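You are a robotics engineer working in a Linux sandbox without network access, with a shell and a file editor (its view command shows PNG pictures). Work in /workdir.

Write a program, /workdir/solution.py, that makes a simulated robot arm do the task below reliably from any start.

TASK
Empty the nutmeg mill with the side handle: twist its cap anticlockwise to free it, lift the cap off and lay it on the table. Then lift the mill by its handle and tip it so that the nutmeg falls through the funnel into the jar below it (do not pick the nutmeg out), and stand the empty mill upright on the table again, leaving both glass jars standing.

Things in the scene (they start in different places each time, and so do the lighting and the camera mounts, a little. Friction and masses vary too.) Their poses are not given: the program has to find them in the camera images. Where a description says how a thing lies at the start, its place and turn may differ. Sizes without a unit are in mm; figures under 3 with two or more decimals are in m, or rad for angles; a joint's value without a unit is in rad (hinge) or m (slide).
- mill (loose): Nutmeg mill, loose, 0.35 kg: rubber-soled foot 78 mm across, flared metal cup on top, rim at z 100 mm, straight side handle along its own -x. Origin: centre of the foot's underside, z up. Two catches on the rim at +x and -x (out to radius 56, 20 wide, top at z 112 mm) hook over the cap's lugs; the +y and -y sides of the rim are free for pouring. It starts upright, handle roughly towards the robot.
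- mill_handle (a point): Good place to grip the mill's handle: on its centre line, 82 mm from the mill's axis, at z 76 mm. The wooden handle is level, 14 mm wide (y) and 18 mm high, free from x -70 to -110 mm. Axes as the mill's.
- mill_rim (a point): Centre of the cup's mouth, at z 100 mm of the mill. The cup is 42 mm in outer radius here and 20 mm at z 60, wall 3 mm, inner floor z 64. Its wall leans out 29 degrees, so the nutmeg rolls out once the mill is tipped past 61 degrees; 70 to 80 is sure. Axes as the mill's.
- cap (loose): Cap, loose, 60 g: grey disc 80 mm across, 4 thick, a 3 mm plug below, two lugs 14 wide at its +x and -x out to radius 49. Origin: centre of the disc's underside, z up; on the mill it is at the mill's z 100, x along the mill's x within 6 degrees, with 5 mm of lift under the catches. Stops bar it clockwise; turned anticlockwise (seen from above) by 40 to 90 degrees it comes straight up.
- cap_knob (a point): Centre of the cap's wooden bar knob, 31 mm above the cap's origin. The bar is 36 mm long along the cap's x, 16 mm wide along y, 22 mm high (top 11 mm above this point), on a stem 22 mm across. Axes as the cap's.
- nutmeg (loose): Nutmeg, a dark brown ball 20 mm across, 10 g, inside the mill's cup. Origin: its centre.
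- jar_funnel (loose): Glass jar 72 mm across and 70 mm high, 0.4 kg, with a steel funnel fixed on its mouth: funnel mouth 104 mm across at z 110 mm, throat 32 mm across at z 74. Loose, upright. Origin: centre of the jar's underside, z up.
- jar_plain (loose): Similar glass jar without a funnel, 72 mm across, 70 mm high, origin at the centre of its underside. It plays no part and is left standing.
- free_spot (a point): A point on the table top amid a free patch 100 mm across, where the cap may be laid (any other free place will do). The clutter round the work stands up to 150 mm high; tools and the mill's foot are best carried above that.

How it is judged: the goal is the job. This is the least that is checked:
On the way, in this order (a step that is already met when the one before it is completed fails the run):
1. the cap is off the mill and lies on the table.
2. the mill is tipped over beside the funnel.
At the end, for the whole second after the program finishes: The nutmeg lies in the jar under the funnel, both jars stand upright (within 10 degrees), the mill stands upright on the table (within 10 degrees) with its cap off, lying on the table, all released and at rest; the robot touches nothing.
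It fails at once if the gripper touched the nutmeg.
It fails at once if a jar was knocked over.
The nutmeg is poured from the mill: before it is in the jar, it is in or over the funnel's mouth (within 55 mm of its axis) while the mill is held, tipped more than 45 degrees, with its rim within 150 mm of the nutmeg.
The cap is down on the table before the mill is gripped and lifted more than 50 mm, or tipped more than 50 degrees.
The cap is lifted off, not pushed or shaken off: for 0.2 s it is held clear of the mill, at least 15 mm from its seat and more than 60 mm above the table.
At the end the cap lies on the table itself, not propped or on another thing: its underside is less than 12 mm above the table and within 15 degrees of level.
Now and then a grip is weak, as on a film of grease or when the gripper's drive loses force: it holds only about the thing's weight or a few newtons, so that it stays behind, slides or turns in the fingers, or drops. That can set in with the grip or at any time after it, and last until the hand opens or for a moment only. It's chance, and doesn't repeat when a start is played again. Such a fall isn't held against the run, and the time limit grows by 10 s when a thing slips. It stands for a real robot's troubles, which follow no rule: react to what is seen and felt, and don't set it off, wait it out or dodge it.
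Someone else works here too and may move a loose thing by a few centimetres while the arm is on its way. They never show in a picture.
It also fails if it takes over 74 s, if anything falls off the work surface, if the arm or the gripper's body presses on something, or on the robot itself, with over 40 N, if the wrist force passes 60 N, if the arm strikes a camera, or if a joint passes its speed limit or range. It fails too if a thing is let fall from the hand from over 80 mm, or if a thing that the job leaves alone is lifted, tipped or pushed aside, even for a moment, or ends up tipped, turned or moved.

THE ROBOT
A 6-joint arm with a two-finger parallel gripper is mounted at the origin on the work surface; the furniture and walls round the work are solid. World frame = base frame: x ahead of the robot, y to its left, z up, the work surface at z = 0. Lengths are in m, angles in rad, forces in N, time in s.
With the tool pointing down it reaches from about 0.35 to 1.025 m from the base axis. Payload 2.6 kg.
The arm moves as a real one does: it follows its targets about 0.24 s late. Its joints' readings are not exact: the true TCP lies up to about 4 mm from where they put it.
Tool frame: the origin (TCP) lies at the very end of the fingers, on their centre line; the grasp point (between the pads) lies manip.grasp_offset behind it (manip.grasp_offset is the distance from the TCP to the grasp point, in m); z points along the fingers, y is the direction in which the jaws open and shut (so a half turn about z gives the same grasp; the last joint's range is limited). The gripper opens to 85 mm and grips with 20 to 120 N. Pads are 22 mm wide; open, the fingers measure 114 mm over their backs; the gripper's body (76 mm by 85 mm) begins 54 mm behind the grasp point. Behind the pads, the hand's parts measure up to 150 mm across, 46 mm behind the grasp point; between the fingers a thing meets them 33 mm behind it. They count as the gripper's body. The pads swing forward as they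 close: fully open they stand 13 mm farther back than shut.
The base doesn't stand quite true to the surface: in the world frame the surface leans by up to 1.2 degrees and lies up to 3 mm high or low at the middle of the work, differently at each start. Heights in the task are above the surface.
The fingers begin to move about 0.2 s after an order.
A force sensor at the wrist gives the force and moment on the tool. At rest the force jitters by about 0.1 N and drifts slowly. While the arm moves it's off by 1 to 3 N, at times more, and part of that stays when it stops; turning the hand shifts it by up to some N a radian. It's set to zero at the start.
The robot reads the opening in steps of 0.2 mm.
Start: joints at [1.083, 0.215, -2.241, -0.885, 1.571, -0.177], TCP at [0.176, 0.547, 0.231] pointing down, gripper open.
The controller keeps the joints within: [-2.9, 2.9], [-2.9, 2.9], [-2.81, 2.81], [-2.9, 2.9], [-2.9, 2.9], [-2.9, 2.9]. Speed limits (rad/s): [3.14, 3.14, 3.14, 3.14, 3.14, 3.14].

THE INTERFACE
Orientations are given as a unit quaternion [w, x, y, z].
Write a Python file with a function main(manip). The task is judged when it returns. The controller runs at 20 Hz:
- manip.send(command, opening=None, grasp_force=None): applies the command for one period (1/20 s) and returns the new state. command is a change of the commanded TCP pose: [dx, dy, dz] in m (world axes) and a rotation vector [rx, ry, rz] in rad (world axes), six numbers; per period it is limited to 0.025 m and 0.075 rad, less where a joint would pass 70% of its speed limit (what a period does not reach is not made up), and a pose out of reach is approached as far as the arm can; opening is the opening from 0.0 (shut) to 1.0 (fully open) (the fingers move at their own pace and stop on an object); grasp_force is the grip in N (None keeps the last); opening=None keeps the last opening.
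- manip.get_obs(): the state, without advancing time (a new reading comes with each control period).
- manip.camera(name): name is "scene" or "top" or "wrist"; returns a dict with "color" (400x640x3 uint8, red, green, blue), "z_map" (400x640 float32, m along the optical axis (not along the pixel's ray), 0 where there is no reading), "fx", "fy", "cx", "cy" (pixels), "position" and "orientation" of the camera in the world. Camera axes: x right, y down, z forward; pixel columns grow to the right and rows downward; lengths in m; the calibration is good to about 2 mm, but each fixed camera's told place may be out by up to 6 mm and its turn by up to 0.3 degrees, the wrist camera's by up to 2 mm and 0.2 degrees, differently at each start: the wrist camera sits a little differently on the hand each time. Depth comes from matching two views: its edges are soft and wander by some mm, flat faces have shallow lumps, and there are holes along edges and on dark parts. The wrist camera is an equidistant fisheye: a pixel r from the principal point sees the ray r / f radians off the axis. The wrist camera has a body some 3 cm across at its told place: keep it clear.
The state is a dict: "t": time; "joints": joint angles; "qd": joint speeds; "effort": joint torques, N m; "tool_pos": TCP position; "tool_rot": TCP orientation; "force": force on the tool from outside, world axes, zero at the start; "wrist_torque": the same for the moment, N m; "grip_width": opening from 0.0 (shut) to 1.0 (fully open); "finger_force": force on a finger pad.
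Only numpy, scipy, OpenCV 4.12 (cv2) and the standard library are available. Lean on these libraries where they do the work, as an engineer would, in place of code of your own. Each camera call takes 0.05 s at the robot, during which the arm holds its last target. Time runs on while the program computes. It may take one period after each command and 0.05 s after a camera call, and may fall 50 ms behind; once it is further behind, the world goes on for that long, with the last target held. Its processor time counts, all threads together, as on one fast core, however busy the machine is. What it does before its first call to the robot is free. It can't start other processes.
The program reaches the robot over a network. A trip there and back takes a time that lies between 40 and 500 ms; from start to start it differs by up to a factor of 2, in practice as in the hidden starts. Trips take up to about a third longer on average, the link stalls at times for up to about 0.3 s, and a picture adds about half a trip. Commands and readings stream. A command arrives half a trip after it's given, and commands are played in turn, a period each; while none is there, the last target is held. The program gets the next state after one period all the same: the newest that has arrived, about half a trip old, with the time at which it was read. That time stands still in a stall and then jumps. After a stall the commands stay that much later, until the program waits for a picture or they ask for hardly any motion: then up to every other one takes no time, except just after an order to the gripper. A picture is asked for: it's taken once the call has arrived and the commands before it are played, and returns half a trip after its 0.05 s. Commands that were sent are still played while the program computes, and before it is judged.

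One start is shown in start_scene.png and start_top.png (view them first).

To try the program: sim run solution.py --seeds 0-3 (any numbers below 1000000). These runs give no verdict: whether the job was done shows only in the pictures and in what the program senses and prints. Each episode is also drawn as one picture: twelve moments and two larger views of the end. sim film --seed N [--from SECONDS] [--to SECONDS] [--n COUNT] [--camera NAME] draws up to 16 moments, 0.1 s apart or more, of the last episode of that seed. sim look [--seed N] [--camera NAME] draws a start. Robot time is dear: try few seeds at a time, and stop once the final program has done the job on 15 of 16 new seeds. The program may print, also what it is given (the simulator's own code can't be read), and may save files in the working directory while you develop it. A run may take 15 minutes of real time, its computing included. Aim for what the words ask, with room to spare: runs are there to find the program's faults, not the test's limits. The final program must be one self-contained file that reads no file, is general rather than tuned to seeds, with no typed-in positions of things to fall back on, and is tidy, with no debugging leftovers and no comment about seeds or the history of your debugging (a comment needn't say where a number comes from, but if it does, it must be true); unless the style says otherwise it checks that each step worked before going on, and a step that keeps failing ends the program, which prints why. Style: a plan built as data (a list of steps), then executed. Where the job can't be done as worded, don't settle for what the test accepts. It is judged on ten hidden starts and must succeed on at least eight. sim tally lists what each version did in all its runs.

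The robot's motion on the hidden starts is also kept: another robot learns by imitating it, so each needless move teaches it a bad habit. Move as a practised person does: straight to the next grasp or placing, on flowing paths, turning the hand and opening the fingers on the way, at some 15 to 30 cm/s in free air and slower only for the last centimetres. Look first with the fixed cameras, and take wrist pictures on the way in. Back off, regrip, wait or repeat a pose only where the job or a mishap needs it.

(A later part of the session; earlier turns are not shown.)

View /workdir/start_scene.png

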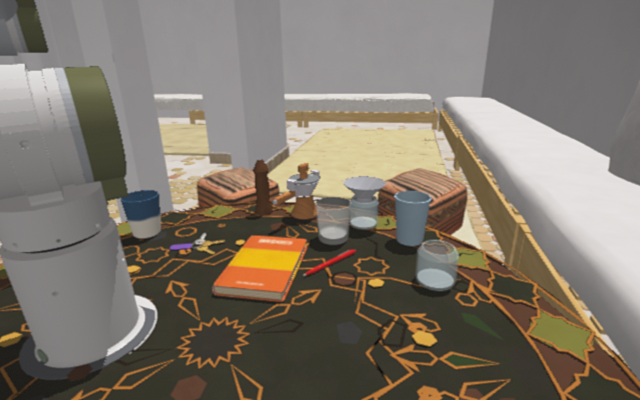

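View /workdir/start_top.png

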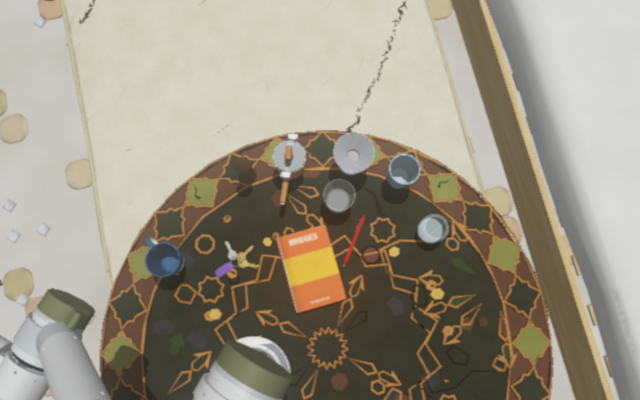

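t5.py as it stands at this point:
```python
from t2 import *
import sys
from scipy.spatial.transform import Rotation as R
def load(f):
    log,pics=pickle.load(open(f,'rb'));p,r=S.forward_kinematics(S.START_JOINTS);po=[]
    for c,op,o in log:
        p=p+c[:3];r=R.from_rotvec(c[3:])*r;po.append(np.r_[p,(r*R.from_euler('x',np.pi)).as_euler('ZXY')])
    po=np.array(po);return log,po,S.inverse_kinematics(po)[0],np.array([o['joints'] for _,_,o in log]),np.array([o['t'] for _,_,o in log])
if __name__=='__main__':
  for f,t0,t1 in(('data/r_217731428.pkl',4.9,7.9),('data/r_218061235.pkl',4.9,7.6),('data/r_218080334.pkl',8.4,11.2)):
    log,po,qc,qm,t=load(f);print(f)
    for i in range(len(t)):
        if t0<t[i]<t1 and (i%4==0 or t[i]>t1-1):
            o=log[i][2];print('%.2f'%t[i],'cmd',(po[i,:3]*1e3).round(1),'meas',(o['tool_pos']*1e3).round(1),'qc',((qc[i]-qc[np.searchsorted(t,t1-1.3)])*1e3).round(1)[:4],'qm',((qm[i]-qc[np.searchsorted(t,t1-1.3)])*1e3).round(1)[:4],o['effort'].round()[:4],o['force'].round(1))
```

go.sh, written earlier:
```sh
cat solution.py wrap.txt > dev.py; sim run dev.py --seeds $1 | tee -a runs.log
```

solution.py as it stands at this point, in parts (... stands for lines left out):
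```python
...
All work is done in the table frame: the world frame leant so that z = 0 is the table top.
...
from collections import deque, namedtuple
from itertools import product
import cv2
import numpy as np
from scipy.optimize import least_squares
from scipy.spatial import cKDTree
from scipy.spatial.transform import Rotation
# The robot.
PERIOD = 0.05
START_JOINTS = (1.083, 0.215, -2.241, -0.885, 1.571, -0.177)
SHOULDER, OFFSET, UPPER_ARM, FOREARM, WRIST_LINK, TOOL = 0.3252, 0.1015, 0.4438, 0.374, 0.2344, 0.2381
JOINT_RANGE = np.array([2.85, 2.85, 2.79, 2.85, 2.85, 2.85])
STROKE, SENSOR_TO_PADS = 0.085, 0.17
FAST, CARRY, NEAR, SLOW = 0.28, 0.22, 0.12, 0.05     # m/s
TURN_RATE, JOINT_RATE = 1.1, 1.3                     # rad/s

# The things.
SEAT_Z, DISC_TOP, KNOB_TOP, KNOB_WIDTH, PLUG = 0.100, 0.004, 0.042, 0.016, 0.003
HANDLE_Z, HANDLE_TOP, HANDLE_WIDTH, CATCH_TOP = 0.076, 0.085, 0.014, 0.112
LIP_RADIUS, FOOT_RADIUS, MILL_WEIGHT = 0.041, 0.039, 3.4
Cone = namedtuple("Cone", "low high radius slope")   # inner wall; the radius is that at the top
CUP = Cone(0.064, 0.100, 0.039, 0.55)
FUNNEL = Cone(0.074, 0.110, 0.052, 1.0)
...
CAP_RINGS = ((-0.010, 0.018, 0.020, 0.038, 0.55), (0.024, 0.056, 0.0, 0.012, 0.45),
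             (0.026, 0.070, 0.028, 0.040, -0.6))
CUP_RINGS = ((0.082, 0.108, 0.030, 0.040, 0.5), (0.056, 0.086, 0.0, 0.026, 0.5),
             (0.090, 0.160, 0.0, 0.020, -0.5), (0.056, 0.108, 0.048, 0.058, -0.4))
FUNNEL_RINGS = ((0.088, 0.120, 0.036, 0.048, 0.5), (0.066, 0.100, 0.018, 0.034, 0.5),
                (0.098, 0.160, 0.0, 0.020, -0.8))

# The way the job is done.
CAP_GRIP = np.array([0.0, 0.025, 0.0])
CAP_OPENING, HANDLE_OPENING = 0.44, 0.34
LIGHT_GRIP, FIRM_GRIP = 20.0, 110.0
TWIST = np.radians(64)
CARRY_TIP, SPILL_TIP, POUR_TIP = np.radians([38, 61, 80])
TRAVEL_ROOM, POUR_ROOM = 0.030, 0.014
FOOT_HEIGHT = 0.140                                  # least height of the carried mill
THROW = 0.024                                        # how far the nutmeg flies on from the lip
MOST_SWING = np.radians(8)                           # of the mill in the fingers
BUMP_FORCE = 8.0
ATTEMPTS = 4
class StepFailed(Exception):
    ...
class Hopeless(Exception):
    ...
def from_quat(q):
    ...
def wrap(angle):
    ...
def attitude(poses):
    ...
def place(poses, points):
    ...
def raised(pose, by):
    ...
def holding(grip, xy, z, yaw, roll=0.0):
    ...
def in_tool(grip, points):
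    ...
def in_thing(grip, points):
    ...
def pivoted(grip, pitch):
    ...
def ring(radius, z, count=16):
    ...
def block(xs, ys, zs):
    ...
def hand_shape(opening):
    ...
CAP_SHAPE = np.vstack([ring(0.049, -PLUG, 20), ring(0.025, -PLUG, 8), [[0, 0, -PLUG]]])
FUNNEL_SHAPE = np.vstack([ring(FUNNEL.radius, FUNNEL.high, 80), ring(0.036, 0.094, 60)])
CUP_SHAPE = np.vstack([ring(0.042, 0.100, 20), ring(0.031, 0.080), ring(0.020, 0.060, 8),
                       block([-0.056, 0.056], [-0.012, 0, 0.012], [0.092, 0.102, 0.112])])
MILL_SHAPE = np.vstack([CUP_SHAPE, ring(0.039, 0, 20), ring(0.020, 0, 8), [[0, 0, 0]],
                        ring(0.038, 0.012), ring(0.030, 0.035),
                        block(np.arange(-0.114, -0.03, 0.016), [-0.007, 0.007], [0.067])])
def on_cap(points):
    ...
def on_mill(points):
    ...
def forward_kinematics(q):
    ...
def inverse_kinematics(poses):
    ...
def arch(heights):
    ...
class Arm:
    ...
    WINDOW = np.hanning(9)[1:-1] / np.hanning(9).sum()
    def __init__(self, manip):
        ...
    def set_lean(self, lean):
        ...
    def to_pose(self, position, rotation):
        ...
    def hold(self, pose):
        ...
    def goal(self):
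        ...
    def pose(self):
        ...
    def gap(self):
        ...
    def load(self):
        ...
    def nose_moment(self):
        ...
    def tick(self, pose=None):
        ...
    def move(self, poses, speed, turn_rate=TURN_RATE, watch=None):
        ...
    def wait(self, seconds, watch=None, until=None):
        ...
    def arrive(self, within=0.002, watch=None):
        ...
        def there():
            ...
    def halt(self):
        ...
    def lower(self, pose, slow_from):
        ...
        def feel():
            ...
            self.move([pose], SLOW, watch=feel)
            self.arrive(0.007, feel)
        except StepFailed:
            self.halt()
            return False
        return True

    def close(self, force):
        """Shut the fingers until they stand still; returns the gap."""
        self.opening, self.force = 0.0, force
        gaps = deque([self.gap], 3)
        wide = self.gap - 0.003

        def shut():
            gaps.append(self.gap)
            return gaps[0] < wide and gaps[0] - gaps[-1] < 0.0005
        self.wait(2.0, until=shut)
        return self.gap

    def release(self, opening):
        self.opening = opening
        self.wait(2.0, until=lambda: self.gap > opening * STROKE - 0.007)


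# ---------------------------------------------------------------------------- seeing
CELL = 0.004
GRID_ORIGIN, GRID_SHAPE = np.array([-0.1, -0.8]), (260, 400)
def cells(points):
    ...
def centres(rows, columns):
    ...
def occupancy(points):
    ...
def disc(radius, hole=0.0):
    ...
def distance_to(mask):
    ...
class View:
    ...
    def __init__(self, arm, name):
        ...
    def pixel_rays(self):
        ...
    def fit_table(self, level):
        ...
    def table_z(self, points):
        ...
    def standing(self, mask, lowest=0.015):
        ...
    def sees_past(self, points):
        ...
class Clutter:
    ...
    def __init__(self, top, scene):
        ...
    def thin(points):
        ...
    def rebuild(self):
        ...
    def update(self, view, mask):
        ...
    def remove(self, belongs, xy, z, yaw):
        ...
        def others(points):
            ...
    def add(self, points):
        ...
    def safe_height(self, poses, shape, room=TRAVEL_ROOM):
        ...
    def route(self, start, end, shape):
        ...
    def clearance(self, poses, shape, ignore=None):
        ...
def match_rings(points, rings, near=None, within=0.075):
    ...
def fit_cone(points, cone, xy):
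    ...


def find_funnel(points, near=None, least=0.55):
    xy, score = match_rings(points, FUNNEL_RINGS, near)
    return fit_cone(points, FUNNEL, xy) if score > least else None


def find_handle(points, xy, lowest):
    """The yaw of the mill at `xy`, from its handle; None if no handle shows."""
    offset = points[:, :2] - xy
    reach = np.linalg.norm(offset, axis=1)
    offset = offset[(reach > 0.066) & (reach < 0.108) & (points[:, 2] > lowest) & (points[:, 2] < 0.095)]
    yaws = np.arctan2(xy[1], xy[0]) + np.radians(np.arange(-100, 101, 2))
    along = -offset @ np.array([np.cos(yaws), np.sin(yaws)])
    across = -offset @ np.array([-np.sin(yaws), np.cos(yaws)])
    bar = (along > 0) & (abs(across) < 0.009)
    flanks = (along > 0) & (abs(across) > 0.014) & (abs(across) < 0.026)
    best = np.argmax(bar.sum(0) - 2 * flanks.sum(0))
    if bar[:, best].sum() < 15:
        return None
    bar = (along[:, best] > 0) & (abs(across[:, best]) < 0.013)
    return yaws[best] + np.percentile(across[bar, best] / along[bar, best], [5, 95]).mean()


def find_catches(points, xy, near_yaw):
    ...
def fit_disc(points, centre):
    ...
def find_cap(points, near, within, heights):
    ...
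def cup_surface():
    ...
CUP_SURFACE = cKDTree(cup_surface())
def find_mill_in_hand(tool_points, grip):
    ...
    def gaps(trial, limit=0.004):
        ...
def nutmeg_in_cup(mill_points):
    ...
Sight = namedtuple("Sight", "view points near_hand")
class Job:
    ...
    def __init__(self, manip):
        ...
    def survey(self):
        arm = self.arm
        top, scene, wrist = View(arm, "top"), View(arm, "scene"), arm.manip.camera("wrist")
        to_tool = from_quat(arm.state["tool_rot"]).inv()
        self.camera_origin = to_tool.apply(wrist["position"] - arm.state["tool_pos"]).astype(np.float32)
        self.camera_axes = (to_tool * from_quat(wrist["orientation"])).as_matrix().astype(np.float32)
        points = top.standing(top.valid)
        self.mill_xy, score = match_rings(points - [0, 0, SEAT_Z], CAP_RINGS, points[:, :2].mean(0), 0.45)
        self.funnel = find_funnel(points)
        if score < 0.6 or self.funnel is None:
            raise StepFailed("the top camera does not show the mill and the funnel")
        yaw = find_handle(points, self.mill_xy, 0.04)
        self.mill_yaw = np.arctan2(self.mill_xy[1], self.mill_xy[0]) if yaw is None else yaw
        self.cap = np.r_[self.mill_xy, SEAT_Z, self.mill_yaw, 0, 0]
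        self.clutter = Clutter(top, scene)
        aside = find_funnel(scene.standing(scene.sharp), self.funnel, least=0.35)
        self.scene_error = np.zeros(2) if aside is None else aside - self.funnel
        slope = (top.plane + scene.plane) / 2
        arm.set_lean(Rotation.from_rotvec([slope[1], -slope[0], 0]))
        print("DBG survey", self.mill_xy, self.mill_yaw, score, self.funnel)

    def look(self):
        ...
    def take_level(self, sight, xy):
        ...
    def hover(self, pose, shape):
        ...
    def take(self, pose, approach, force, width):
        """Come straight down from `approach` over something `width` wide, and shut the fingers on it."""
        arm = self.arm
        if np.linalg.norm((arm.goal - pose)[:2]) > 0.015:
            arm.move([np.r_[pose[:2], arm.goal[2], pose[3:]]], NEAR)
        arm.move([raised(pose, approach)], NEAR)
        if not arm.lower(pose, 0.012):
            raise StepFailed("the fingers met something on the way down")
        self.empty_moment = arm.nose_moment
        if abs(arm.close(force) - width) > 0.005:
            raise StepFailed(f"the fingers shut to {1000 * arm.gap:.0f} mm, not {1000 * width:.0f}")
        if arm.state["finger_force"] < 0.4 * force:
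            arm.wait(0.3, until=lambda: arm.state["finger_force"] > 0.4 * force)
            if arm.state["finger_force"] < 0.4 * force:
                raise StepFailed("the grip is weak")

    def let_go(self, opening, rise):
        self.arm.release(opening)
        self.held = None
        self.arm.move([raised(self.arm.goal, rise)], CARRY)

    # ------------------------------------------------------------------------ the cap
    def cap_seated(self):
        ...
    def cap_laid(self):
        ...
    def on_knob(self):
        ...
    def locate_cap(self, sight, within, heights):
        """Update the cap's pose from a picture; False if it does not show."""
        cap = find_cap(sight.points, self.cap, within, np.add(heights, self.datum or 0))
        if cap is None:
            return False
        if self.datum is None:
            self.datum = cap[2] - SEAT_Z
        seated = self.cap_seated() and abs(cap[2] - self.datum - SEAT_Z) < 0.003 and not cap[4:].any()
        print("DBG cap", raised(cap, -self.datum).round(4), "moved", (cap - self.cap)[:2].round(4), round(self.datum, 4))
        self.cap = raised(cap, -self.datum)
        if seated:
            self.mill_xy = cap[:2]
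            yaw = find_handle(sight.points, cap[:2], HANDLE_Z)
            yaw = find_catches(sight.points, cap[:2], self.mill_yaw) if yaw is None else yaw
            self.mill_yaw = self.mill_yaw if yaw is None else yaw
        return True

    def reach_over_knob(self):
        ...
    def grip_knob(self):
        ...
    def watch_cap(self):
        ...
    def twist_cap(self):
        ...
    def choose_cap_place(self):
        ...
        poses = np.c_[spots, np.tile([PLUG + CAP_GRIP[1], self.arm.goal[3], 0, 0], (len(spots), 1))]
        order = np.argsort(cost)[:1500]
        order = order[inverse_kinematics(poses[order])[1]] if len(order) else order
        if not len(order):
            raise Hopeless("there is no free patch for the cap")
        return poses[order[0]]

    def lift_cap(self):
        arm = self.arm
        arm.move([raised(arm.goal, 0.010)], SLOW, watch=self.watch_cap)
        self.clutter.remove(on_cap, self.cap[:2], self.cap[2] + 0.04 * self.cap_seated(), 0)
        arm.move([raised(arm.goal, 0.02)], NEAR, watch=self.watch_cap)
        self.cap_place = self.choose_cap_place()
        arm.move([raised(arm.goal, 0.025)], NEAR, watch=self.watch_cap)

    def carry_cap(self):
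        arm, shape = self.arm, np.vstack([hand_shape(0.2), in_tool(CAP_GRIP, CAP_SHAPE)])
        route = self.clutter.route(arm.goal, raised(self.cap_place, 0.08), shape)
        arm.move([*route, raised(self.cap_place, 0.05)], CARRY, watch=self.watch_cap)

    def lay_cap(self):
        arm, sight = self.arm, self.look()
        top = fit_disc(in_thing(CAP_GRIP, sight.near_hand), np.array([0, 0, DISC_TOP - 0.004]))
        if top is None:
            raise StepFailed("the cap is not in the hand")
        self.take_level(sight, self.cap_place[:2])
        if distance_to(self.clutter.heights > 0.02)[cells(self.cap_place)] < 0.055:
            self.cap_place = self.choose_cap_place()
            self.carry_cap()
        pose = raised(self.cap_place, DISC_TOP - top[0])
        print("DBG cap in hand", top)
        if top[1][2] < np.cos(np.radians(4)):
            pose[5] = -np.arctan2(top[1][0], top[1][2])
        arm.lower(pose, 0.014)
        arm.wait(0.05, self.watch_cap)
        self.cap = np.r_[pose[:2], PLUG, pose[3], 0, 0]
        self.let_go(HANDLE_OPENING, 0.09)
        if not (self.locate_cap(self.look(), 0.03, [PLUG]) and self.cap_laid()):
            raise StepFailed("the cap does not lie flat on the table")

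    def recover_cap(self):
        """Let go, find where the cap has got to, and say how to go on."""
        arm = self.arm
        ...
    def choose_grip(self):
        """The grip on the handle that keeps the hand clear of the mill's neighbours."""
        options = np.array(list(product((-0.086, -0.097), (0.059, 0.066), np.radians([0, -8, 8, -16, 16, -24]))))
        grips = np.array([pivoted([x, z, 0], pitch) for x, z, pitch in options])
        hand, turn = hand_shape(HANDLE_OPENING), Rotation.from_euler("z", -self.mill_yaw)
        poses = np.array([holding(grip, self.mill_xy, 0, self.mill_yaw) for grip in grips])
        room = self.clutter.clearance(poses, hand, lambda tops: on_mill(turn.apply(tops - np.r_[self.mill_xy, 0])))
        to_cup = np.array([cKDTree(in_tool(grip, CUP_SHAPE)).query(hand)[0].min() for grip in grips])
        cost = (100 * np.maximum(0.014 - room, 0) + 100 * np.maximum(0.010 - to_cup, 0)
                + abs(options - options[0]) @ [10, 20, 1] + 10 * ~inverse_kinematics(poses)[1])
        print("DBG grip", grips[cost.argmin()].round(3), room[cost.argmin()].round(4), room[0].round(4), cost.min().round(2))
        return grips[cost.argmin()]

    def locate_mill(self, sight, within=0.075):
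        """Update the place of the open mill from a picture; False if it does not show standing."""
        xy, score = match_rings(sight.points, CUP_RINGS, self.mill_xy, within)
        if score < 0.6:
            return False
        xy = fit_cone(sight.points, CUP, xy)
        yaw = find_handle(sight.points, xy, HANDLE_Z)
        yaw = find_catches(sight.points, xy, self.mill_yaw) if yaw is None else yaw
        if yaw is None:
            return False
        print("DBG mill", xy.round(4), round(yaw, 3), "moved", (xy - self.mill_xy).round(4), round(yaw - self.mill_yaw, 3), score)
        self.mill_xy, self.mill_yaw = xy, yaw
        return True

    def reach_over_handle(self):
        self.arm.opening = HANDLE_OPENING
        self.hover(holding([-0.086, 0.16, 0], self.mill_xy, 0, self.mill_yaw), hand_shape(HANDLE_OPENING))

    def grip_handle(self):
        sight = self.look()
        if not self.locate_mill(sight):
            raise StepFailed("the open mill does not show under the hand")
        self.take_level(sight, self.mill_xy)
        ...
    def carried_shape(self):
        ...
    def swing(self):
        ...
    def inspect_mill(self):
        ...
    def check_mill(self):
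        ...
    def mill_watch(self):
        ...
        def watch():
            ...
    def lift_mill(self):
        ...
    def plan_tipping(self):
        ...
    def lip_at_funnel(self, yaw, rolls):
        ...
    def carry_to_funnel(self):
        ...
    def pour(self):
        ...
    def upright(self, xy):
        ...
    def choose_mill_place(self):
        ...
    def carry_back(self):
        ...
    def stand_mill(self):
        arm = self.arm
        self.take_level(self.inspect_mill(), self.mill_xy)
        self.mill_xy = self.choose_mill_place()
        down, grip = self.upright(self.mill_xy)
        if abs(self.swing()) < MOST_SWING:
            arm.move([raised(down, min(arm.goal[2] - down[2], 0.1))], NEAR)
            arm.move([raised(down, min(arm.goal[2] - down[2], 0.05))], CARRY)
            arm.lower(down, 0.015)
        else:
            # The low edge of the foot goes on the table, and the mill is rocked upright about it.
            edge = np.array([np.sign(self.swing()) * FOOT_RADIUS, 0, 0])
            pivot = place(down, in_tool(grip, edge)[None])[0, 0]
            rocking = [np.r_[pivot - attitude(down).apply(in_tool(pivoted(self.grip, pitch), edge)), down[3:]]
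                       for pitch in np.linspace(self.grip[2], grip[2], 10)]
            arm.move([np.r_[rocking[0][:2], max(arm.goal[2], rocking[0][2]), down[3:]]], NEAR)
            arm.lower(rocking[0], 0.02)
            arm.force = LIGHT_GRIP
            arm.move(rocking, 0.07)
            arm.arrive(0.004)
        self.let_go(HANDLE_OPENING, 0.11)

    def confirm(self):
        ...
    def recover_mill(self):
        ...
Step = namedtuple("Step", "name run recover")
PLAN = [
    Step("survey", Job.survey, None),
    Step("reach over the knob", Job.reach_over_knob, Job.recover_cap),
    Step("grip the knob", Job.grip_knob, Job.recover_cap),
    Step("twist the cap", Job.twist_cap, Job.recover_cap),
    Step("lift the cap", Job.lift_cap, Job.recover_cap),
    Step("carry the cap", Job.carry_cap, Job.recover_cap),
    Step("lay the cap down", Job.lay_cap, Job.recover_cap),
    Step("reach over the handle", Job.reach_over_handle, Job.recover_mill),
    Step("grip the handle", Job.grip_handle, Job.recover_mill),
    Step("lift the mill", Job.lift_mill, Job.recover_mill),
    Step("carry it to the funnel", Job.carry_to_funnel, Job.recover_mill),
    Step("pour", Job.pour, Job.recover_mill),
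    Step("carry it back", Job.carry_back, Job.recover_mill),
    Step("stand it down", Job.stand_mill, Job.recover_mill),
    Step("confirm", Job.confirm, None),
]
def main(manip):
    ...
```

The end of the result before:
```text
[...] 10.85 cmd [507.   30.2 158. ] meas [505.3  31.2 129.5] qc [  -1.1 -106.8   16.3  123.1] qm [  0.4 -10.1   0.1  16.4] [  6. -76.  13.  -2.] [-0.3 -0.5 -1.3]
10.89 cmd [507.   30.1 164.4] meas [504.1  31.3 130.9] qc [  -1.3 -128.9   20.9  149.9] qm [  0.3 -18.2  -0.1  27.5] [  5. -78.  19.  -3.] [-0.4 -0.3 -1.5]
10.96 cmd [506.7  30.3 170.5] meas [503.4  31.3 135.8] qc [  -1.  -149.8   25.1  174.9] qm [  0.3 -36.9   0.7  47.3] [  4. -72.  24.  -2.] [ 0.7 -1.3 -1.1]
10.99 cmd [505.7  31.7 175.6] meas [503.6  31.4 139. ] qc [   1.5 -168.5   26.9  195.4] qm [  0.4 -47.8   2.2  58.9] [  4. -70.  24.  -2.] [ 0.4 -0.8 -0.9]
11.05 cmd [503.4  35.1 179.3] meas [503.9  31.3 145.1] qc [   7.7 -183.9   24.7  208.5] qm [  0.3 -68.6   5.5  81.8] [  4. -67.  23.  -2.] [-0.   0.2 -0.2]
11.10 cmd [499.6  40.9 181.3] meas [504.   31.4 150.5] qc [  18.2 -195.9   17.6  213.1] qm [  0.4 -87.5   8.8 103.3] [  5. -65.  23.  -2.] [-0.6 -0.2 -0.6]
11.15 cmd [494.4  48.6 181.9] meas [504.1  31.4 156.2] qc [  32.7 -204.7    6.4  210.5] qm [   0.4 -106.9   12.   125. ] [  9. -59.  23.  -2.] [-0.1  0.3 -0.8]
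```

```bash
cd /workdir; cat > ed.py <<'E'
s=open('solution.py').read()
def rep(a,b):
    global s
    assert s.count(a)==1,(s.count(a),a)
    s=s.replace(a,b)
def between(a,b,new):
    global s
    i=s.index(a);j=s.index(b,i) if b else len(s)
    s=s[:i]+new+s[j:]
def save(): open('solution.py','w').write(s)
E
python3 - <<'E'
from ed import *
between('    def close(self','    def release','''    def close(self, force):
        """Shut the fingers; returns whether they came to press on something."""
        def pressing():
            return self.state["finger_force"] > 0.6 * force
        self.opening, self.force = 0.0, force
        self.wait(1.5, until=lambda: pressing() or self.gap < 0.003)
        return pressing()

''')
between('        if abs(arm.close(force)','    def let_go','''        firm = arm.close(force)
        if abs(arm.gap - width) > 0.005:
            raise StepFailed(f"the fingers shut to {1000 * arm.gap:.0f} mm, not {1000 * width:.0f}")
        if not firm:
            raise StepFailed("the grip is weak")

    def put_down(self, pose):
        """Lower what is held until it stands; fails if it meets something well short of that."""
        arm = self.arm
        if not arm.lower(pose, 0.014) and arm.pose[2] > pose[2] + 0.018:
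            arm.move([raised(arm.goal, 0.02)], NEAR)
            raise StepFailed("something is in the way")

''')
rep('''def find_handle(points, xy, lowest):''','''def find_handle(points, xy, lowest, near_yaw, within_degrees):''')
rep('yaws = np.arctan2(xy[1], xy[0]) + np.radians(np.arange(-100, 101, 2))','yaws = near_yaw + np.radians(np.arange(-within_degrees, within_degrees + 1, 2))')
rep('''        yaw = find_handle(points, self.mill_xy, 0.04)
        self.mill_yaw = np.arctan2(self.mill_xy[1], self.mill_xy[0]) if yaw is None else yaw
''','''        bearing = np.arctan2(self.mill_xy[1], self.mill_xy[0])
        yaw = find_handle(points, self.mill_xy, 0.04, bearing, 66)
        self.mill_yaw = bearing if yaw is None else yaw
''')
rep('''            yaw = find_handle(sight.points, cap[:2], HANDLE_Z)
            yaw = find_catches(sight.points, cap[:2], self.mill_yaw) if yaw is None else yaw
''','''            yaw = find_catches(sight.points, cap[:2], self.mill_yaw)
''')
rep('''        yaw = find_handle(sight.points, xy, HANDLE_Z)
        yaw = find_catches(sight.points, xy, self.mill_yaw) if yaw is None else yaw
        if yaw is None:
            return False
''','''        rough_yaw = find_catches(sight.points, xy, self.mill_yaw)
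        if rough_yaw is None:
            return False
        yaw = find_handle(sight.points, xy, HANDLE_Z, rough_yaw, 10)
        yaw = rough_yaw if yaw is None else yaw
''')
between('    def lift_cap','    def carry_cap','''    def lift_cap(self):
        arm, seat, seated = self.arm, self.arm.goal, self.cap_seated()
        lead = np.r_[LIFT_LEAD * seat[:2] / np.linalg.norm(seat[:2]), 0, 0, 0, 0]
        arm.move([raised(seat + lead, 0.002), raised(seat + lead, 0.018)], SLOW, watch=self.watch_cap)
        self.clutter.remove(on_cap, self.cap[:2], self.cap[2] + 0.04 * seated, 0)
        arm.move([raised(seat + lead, 0.055)], NEAR, watch=self.watch_cap)
        if seated:
            arm.wait(1.0, self.watch_cap, until=lambda: arm.pose[2] > seat[2] + 0.015)
            if find_catches(self.look().points, self.mill_xy, self.mill_yaw) is None:
                arm.lower(raised(seat, 0.003), 0.03)
                raise StepFailed("the mill came up with the cap")
        self.cap_place = self.choose_cap_place()

''')
rep('''        arm.lower(pose, 0.014)
        arm.wait(0.05, self.watch_cap)
        self.cap = np.r_[pose[:2], PLUG, pose[3], 0, 0]
        self.let_go(HANDLE_OPENING, 0.09)
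''','''        self.cap = np.r_[pose[:2], PLUG, pose[3], 0, 0]
        self.put_down(pose)
        self.let_go(HANDLE_OPENING, 0.06)
        onward = arm.goal + 0.25 * (self.over_handle() - arm.goal)
        onward[2] = 0.17
        arm.move(self.clutter.route(arm.goal, onward, hand_shape(HANDLE_OPENING)), CARRY)
        arm.wait(1.0, until=lambda: arm.pose[2] > 0.07)
''')
rep('''    def reach_over_handle(self):
        self.arm.opening = HANDLE_OPENING
        self.hover(holding([-0.086, 0.16, 0], self.mill_xy, 0, self.mill_yaw), hand_shape(HANDLE_OPENING))
''','''    def over_handle(self):
        return holding([HANDLE_GRIPS[0, 0], 0.16, 0], self.mill_xy, 0, self.mill_yaw)

    def reach_over_handle(self):
        self.arm.opening = HANDLE_OPENING
        self.hover(self.over_handle(), hand_shape(HANDLE_OPENING))
''')
rep('''        options = np.array(list(product((-0.086, -0.097), (0.059, 0.066), np.radians([0, -8, 8, -16, 16, -24]))))
        grips = np.array([pivoted([x, z, 0], pitch) for x, z, pitch in options])''','''        grips = np.array([pivoted([x, z, 0], pitch) for x, z, pitch in HANDLE_GRIPS])''')
rep('abs(options - options[0])','abs(HANDLE_GRIPS - HANDLE_GRIPS[0])')
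rep('CAP_OPENING, HANDLE_OPENING =','HANDLE_GRIPS = np.array(list(product((-0.086, -0.097), (0.059, 0.066),     # the first is preferred\n                                     np.radians([0, -8, 8, -16, 16, -24]))))\nCAP_OPENING, HANDLE_OPENING =')
rep('TURN_RATE, JOINT_RATE = 1.1, 1.3                     # rad/s\n','TURN_RATE, JOINT_RATE = 1.1, 1.3                     # rad/s\nLIFT_LEAD = 0.003       # joint friction draws the tool this far towards the base as it starts to rise\n')
rep('            arm.lower(down, 0.015)\n','            self.put_down(down)\n')
save()
E
cat > t6.py <<'E'
from t5 import *
for f in sys.argv[1:]:
    log,po,qc,qm,t=load(f);P=np.array([o['tool_pos'] for _,_,o in log]);ff=np.array([o['finger_force'] for _,_,o in log])
    i=np.argmax(ff>15)+10;p0=P[i];u=p0[:2]/np.linalg.norm(p0[:2]);out=[]
    for j in range(i,len(P)):
        dz=P[j,2]-p0[2]
        if dz>.03:break
        if dz>.0003:out.append('%.0f:%.1f'%(dz*1e3,(P[j,:2]-p0[:2])@u*1e3))
    print(f,' '.join(out))
E
sh go.sh 1,5-7; python3 t6.py $(ls -t data/r_* | head -4)
```

```text
seed 1: ran (25.4 s, 0.35 s of it while the program computed)
  peaks (forces smoothed over 0.04 s; joint_speed as a share of its limit): {'wrist_N': 8.07, 'joint_speed': 0.4}
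  printed:
      0.0 s  survey
    DBG survey [ 0.534 -0.018] -0.0840653323272603 0.87890244 [ 0.55357042 -0.14616842]
      0.3 s  reach over the knob
    DBG cap [ 0.5313 -0.0177  0.1    -0.0627  0.      0.    ] moved [-0.0027  0.0003] 0.0029
      3.4 s  grip the knob
    DBG cap [ 0.5339 -0.0205  0.1     0.0165  0.      0.    ] moved [ 0.0026 -0.0028] 0.0029
      4.9 s  twist the cap
    DBG catches -0.05995202757116322 -0.062439887036517344
      6.3 s  lift the cap
      7.3 s  carry the cap
      8.4 s  lay the cap down
    DBG cap in hand (np.float64(0.003552893631709928), array([-5.19872485e-03,  8.07470325e-05,  9.99986483e-01]))
    DBG cap [ 0.4417 -0.1223  0.0021  1.0749  0.      0.    ] moved [-0.0003 -0.0003] 0.0029
     10.8 s  reach over the handle
     11.9 s  grip the handle
    DBG mill [ 0.5324 -0.0205] -0.008 moved [-0.0015  0.    ] 0.052 0.987594
    DBG grip [-0.086  0.059  0.   ] 0.03 0.03 0.0
     13.9 s  lift the mill
    DBG in hand [-0.086  0.059  0.   ] [-0.0854  0.0604 -0.0032] 15.1
     15.1 s  carry it to the funnel
    DBG pour [ 0.476 -0.083  0.157 -0.03   1.396  0.   ] [0.218 0.187 0.157 0.127 0.124 0.124]
    DBG aside [-0.001   0.0011]
     16.4 s  pour
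    DBG in hand [-0.086  0.059  0.   ] [-0.0852  0.0604 -0.008 ] 18.34
     18.3 s  carry it back
     20.4 s  stand it down
    DBG in hand [-0.086  0.059  0.   ] [-0.0853  0.0606 -0.0107] 20.58
    DBG home room 0.016388076484572585
     22.9 s  confirm
    DBG mill [ 0.5328 -0.0191] -0.006 moved [0.0005 0.0014] 0.002 0.9964286
    Done.
    end 23.7667
    data/r_218290130.pkl
seed 5: ran (27.19 s, 0.21 s of it while the program computed)
  peaks (forces smoothed over 0.04 s; joint_speed as a share of its limit): {'wrist_N': 8.09, 'joint_speed': 0.37}
  printed:
      0.0 s  survey
    DBG survey [ 0.522 -0.05 ] -0.47694134240126457 0.8945198 [ 0.50809615 -0.38094762]
      0.5 s  reach over the knob
    DBG cap [ 0.521  -0.0459  0.1    -0.4577  0.      0.    ] moved [-0.001   0.0041] 0.0025
      3.7 s  grip the knob
    DBG cap [ 0.5247 -0.0504  0.0997 -0.467   0.      0.    ] moved [ 0.0038 -0.0046] 0.0025
      5.3 s  twist the cap
    DBG catches -0.46853710908362944 -0.5015442622446116
      6.8 s  lift the cap
      7.7 s  carry the cap
      9.1 s  lay the cap down
    DBG cap in hand (np.float64(0.003175345470163201), array([-0.00483728, -0.00369475,  0.99998147]))
    DBG cap [0.431  0.1133 0.0029 0.6218 0.     0.    ] moved [ 0.001  -0.0007] 0.0025
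     11.5 s  reach over the handle
     12.6 s  grip the handle
    DBG mill [ 0.5236 -0.0502] -0.457 moved [-0.0012  0.0003] 0.011 0.98577696
    DBG grip [-0.086  0.059  0.   ] 0.03 0.03 0.0
     14.5 s  lift the mill
    DBG in hand [-0.086  0.059  0.   ] [-0.085   0.0612  0.0003] 15.68
     15.7 s  carry it to the funnel
    DBG pour [ 0.455 -0.285  0.157 -1.722 -1.396  0.   ] [0.218 0.187 0.156 0.125 0.124 0.124]
    DBG aside [-0.0004  0.0017]
     17.7 s  pour
    DBG in hand [-0.086  0.059  0.   ] [-0.0852  0.0616  0.0031] 19.68
     19.7 s  carry it back
     22.3 s  stand it down
    DBG in hand [-0.086  0.059  0.   ] [-0.0851  0.0617 -0.0022] 22.42
    DBG home room 0.03
     24.7 s  confirm
    DBG mill [ 0.5237 -0.0502] -0.46 moved [ 0.0001 -0.    ] -0.002 0.99291986
    Done.
    end 25.5583
    data/r_218296055.pkl
seed 6: ran (27.78 s, 0.07 s of it while the program computed)
  peaks (forces smoothed over 0.04 s; joint_speed as a share of its limit): {'wrist_N': 8.7, 'joint_speed': 0.4}
  printed:
      0.0 s  survey
    DBG survey [0.518 0.01 ] -0.2291003057297303 0.9132775 [ 0.51559269 -0.44777007]
      0.3 s  reach over the knob
    DBG cap [ 0.5114  0.0173  0.1    -0.1952  0.      0.    ] moved [-0.0066  0.0073] 0.0019
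      3.5 s  grip the knob
    DBG cap [ 0.5129  0.013   0.1    -0.1703  0.      0.    ] moved [ 0.0015 -0.0043] 0.0019
      5.0 s  twist the cap
    DBG catches -0.23130605400979443 -0.2995935643544434
      6.4 s  lift the cap
      7.4 s  carry the cap
      8.3 s  lay the cap down
    DBG cap in hand (np.float64(0.0029901417980003476), array([-2.39665694e-04, -2.19242101e-03,  9.99997568e-01]))
    DBG cap [ 0.4437 -0.1147  0.0028  0.7401  0.      0.    ] moved [ 0.0017 -0.0007] 0.0019
     10.9 s  reach over the handle
     12.0 s  grip the handle
    DBG mill [0.5124 0.0132] -0.196 moved [-0.0006  0.0002] 0.035 0.98577696
    DBG grip [-0.086  0.059  0.   ] 0.03 0.03 0.0
     14.1 s  lift the mill
    DBG in hand [-0.086  0.059  0.   ] [-0.085   0.0609 -0.0021] 15.45
     15.4 s  carry it to the funnel
    DBG pour [ 0.446 -0.361  0.157 -1.588 -1.396  0.   ] [0.218 0.186 0.155 0.124 0.124 0.124]
    DBG aside [-0.0017  0.003 ]
     17.7 s  pour
    DBG in hand [-0.086  0.059  0.   ] [-0.0853  0.0616  0.0018] 19.72
     19.7 s  carry it back
     22.6 s  stand it down
    DBG in hand [-0.086  0.059  0.   ] [-0.0847  0.0609 -0.0119] 22.92
    DBG home room 0.03
     25.2 s  confirm
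    DBG mill [0.5124 0.0129] -0.19 moved [ 0.     -0.0002] 0.006 0.9893484
    Done.
    end 26.0083
    data/r_218297610.pkl
seed 7: ran (30.38 s, 0.47 s of it while the program computed)
  peaks (forces smoothed over 0.04 s; joint_speed as a share of its limit): {'wrist_N': 8.12, 'joint_speed': 0.42}
  printed:
      0.0 s  survey
    DBG survey [ 0.546 -0.078] -0.41506600948291295 0.9247692 [ 0.45865335 -0.2065324 ]
      0.2 s  reach over the knob
    DBG cap [ 0.545  -0.0741  0.1    -0.3405  0.      0.    ] moved [-0.001   0.0039] 0.0025
      3.6 s  grip the knob
    DBG cap [ 0.5472 -0.0778  0.1    -0.2748  0.      0.    ] moved [ 0.0022 -0.0037] 0.0025
      5.2 s  twist the cap
    DBG catches -0.3646312328450366 -0.3900449386842856
      6.5 s  lift the cap
      7.4 s  carry the cap
      9.0 s  lay the cap down
    DBG cap in hand (np.float64(0.003308402629832531), array([-0.00259243, -0.00167086,  0.99999524]))
    DBG cap [0.4033 0.1102 0.0027 0.7249 0.     0.    ] moved [0.0013 0.0002] 0.0025
     11.3 s  reach over the handle
     12.3 s  grip the handle
    DBG mill [ 0.5464 -0.0769] -0.363 moved [-0.0007  0.0009] 0.002 0.99291986
    DBG grip [-0.086  0.059  0.   ] 0.0177 0.0177 0.0
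     14.6 s  lift the mill
             failed: the grip on the handle gave way
    DBG in hand [-0.086  0.059  0.   ] [-0.0855  0.0604  0.0102] 15.02
    DBG in hand [-0.086  0.059  0.   ] [-0.0858  0.0615 -0.0048] 15.19
    DBG home room 0.017723338964353533
    DBG mill [ 0.5472 -0.0754] -0.356 moved [0.0007 0.0015] 0.006 0.98226815
     17.1 s  reach over the handle
     17.5 s  grip the handle
    DBG mill [ 0.547  -0.0755] -0.355 moved [-0.0002 -0.0001] 0.001 0.9893484
    DBG grip [-0.086  0.059  0.   ] 0.0169 0.0169 0.0
     19.5 s  lift the mill
    DBG in hand [-0.086  0.059  0.   ] [-0.0851  0.061   0.0044] 20.61
     20.6 s  carry it to the funnel
    DBG pour [ 0.41  -0.109  0.157 -0.387  1.396  0.   ] [0.218 0.187 0.156 0.125 0.124 0.124]
    DBG aside [-0.0003  0.0018]
     21.7 s  pour
    DBG in hand [-0.086  0.059  0.   ] [-0.0849  0.0607 -0.0076] 23.66
     23.7 s  carry it back
     25.6 s  stand it down
    DBG in hand [-0.086  0.059  0.   ] [-0.0848  0.0607 -0.0135] 25.69
    DBG home room 0.016886210268737097
     27.9 s  confirm
    DBG mill [ 0.5473 -0.0748] -0.359 moved [0.0003 0.0007] -0.004 0.9946742
    Done.
    end 28.7917
    data/r_218308578.pkl
seed 1 drawn, picture: /workdir/pics/film_18_1.png
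seed 5 drawn, picture: /workdir/pics/film_18_5.png
seed 6 drawn, picture: /workdir/pics/film_18_6.png
seed 7 drawn, picture: /workdir/pics/film_18_7.png
4 run
data/r_218308578.pkl 0:-1.5 1:-2.5 4:-2.2 7:-1.1 12:-0.0 16:0.4
data/r_218297610.pkl 0:-2.1 2:-2.6 5:-1.8 9:-0.3 14:0.5 18:1.0
data/r_218296055.pkl 0:-1.8 1:-2.7 3:-2.4 8:-1.0 12:-0.1 14:0.3
data/r_218290130.pkl 1:-1.7 2:-2.3 6:-1.2 10:0.0 15:0.8
```

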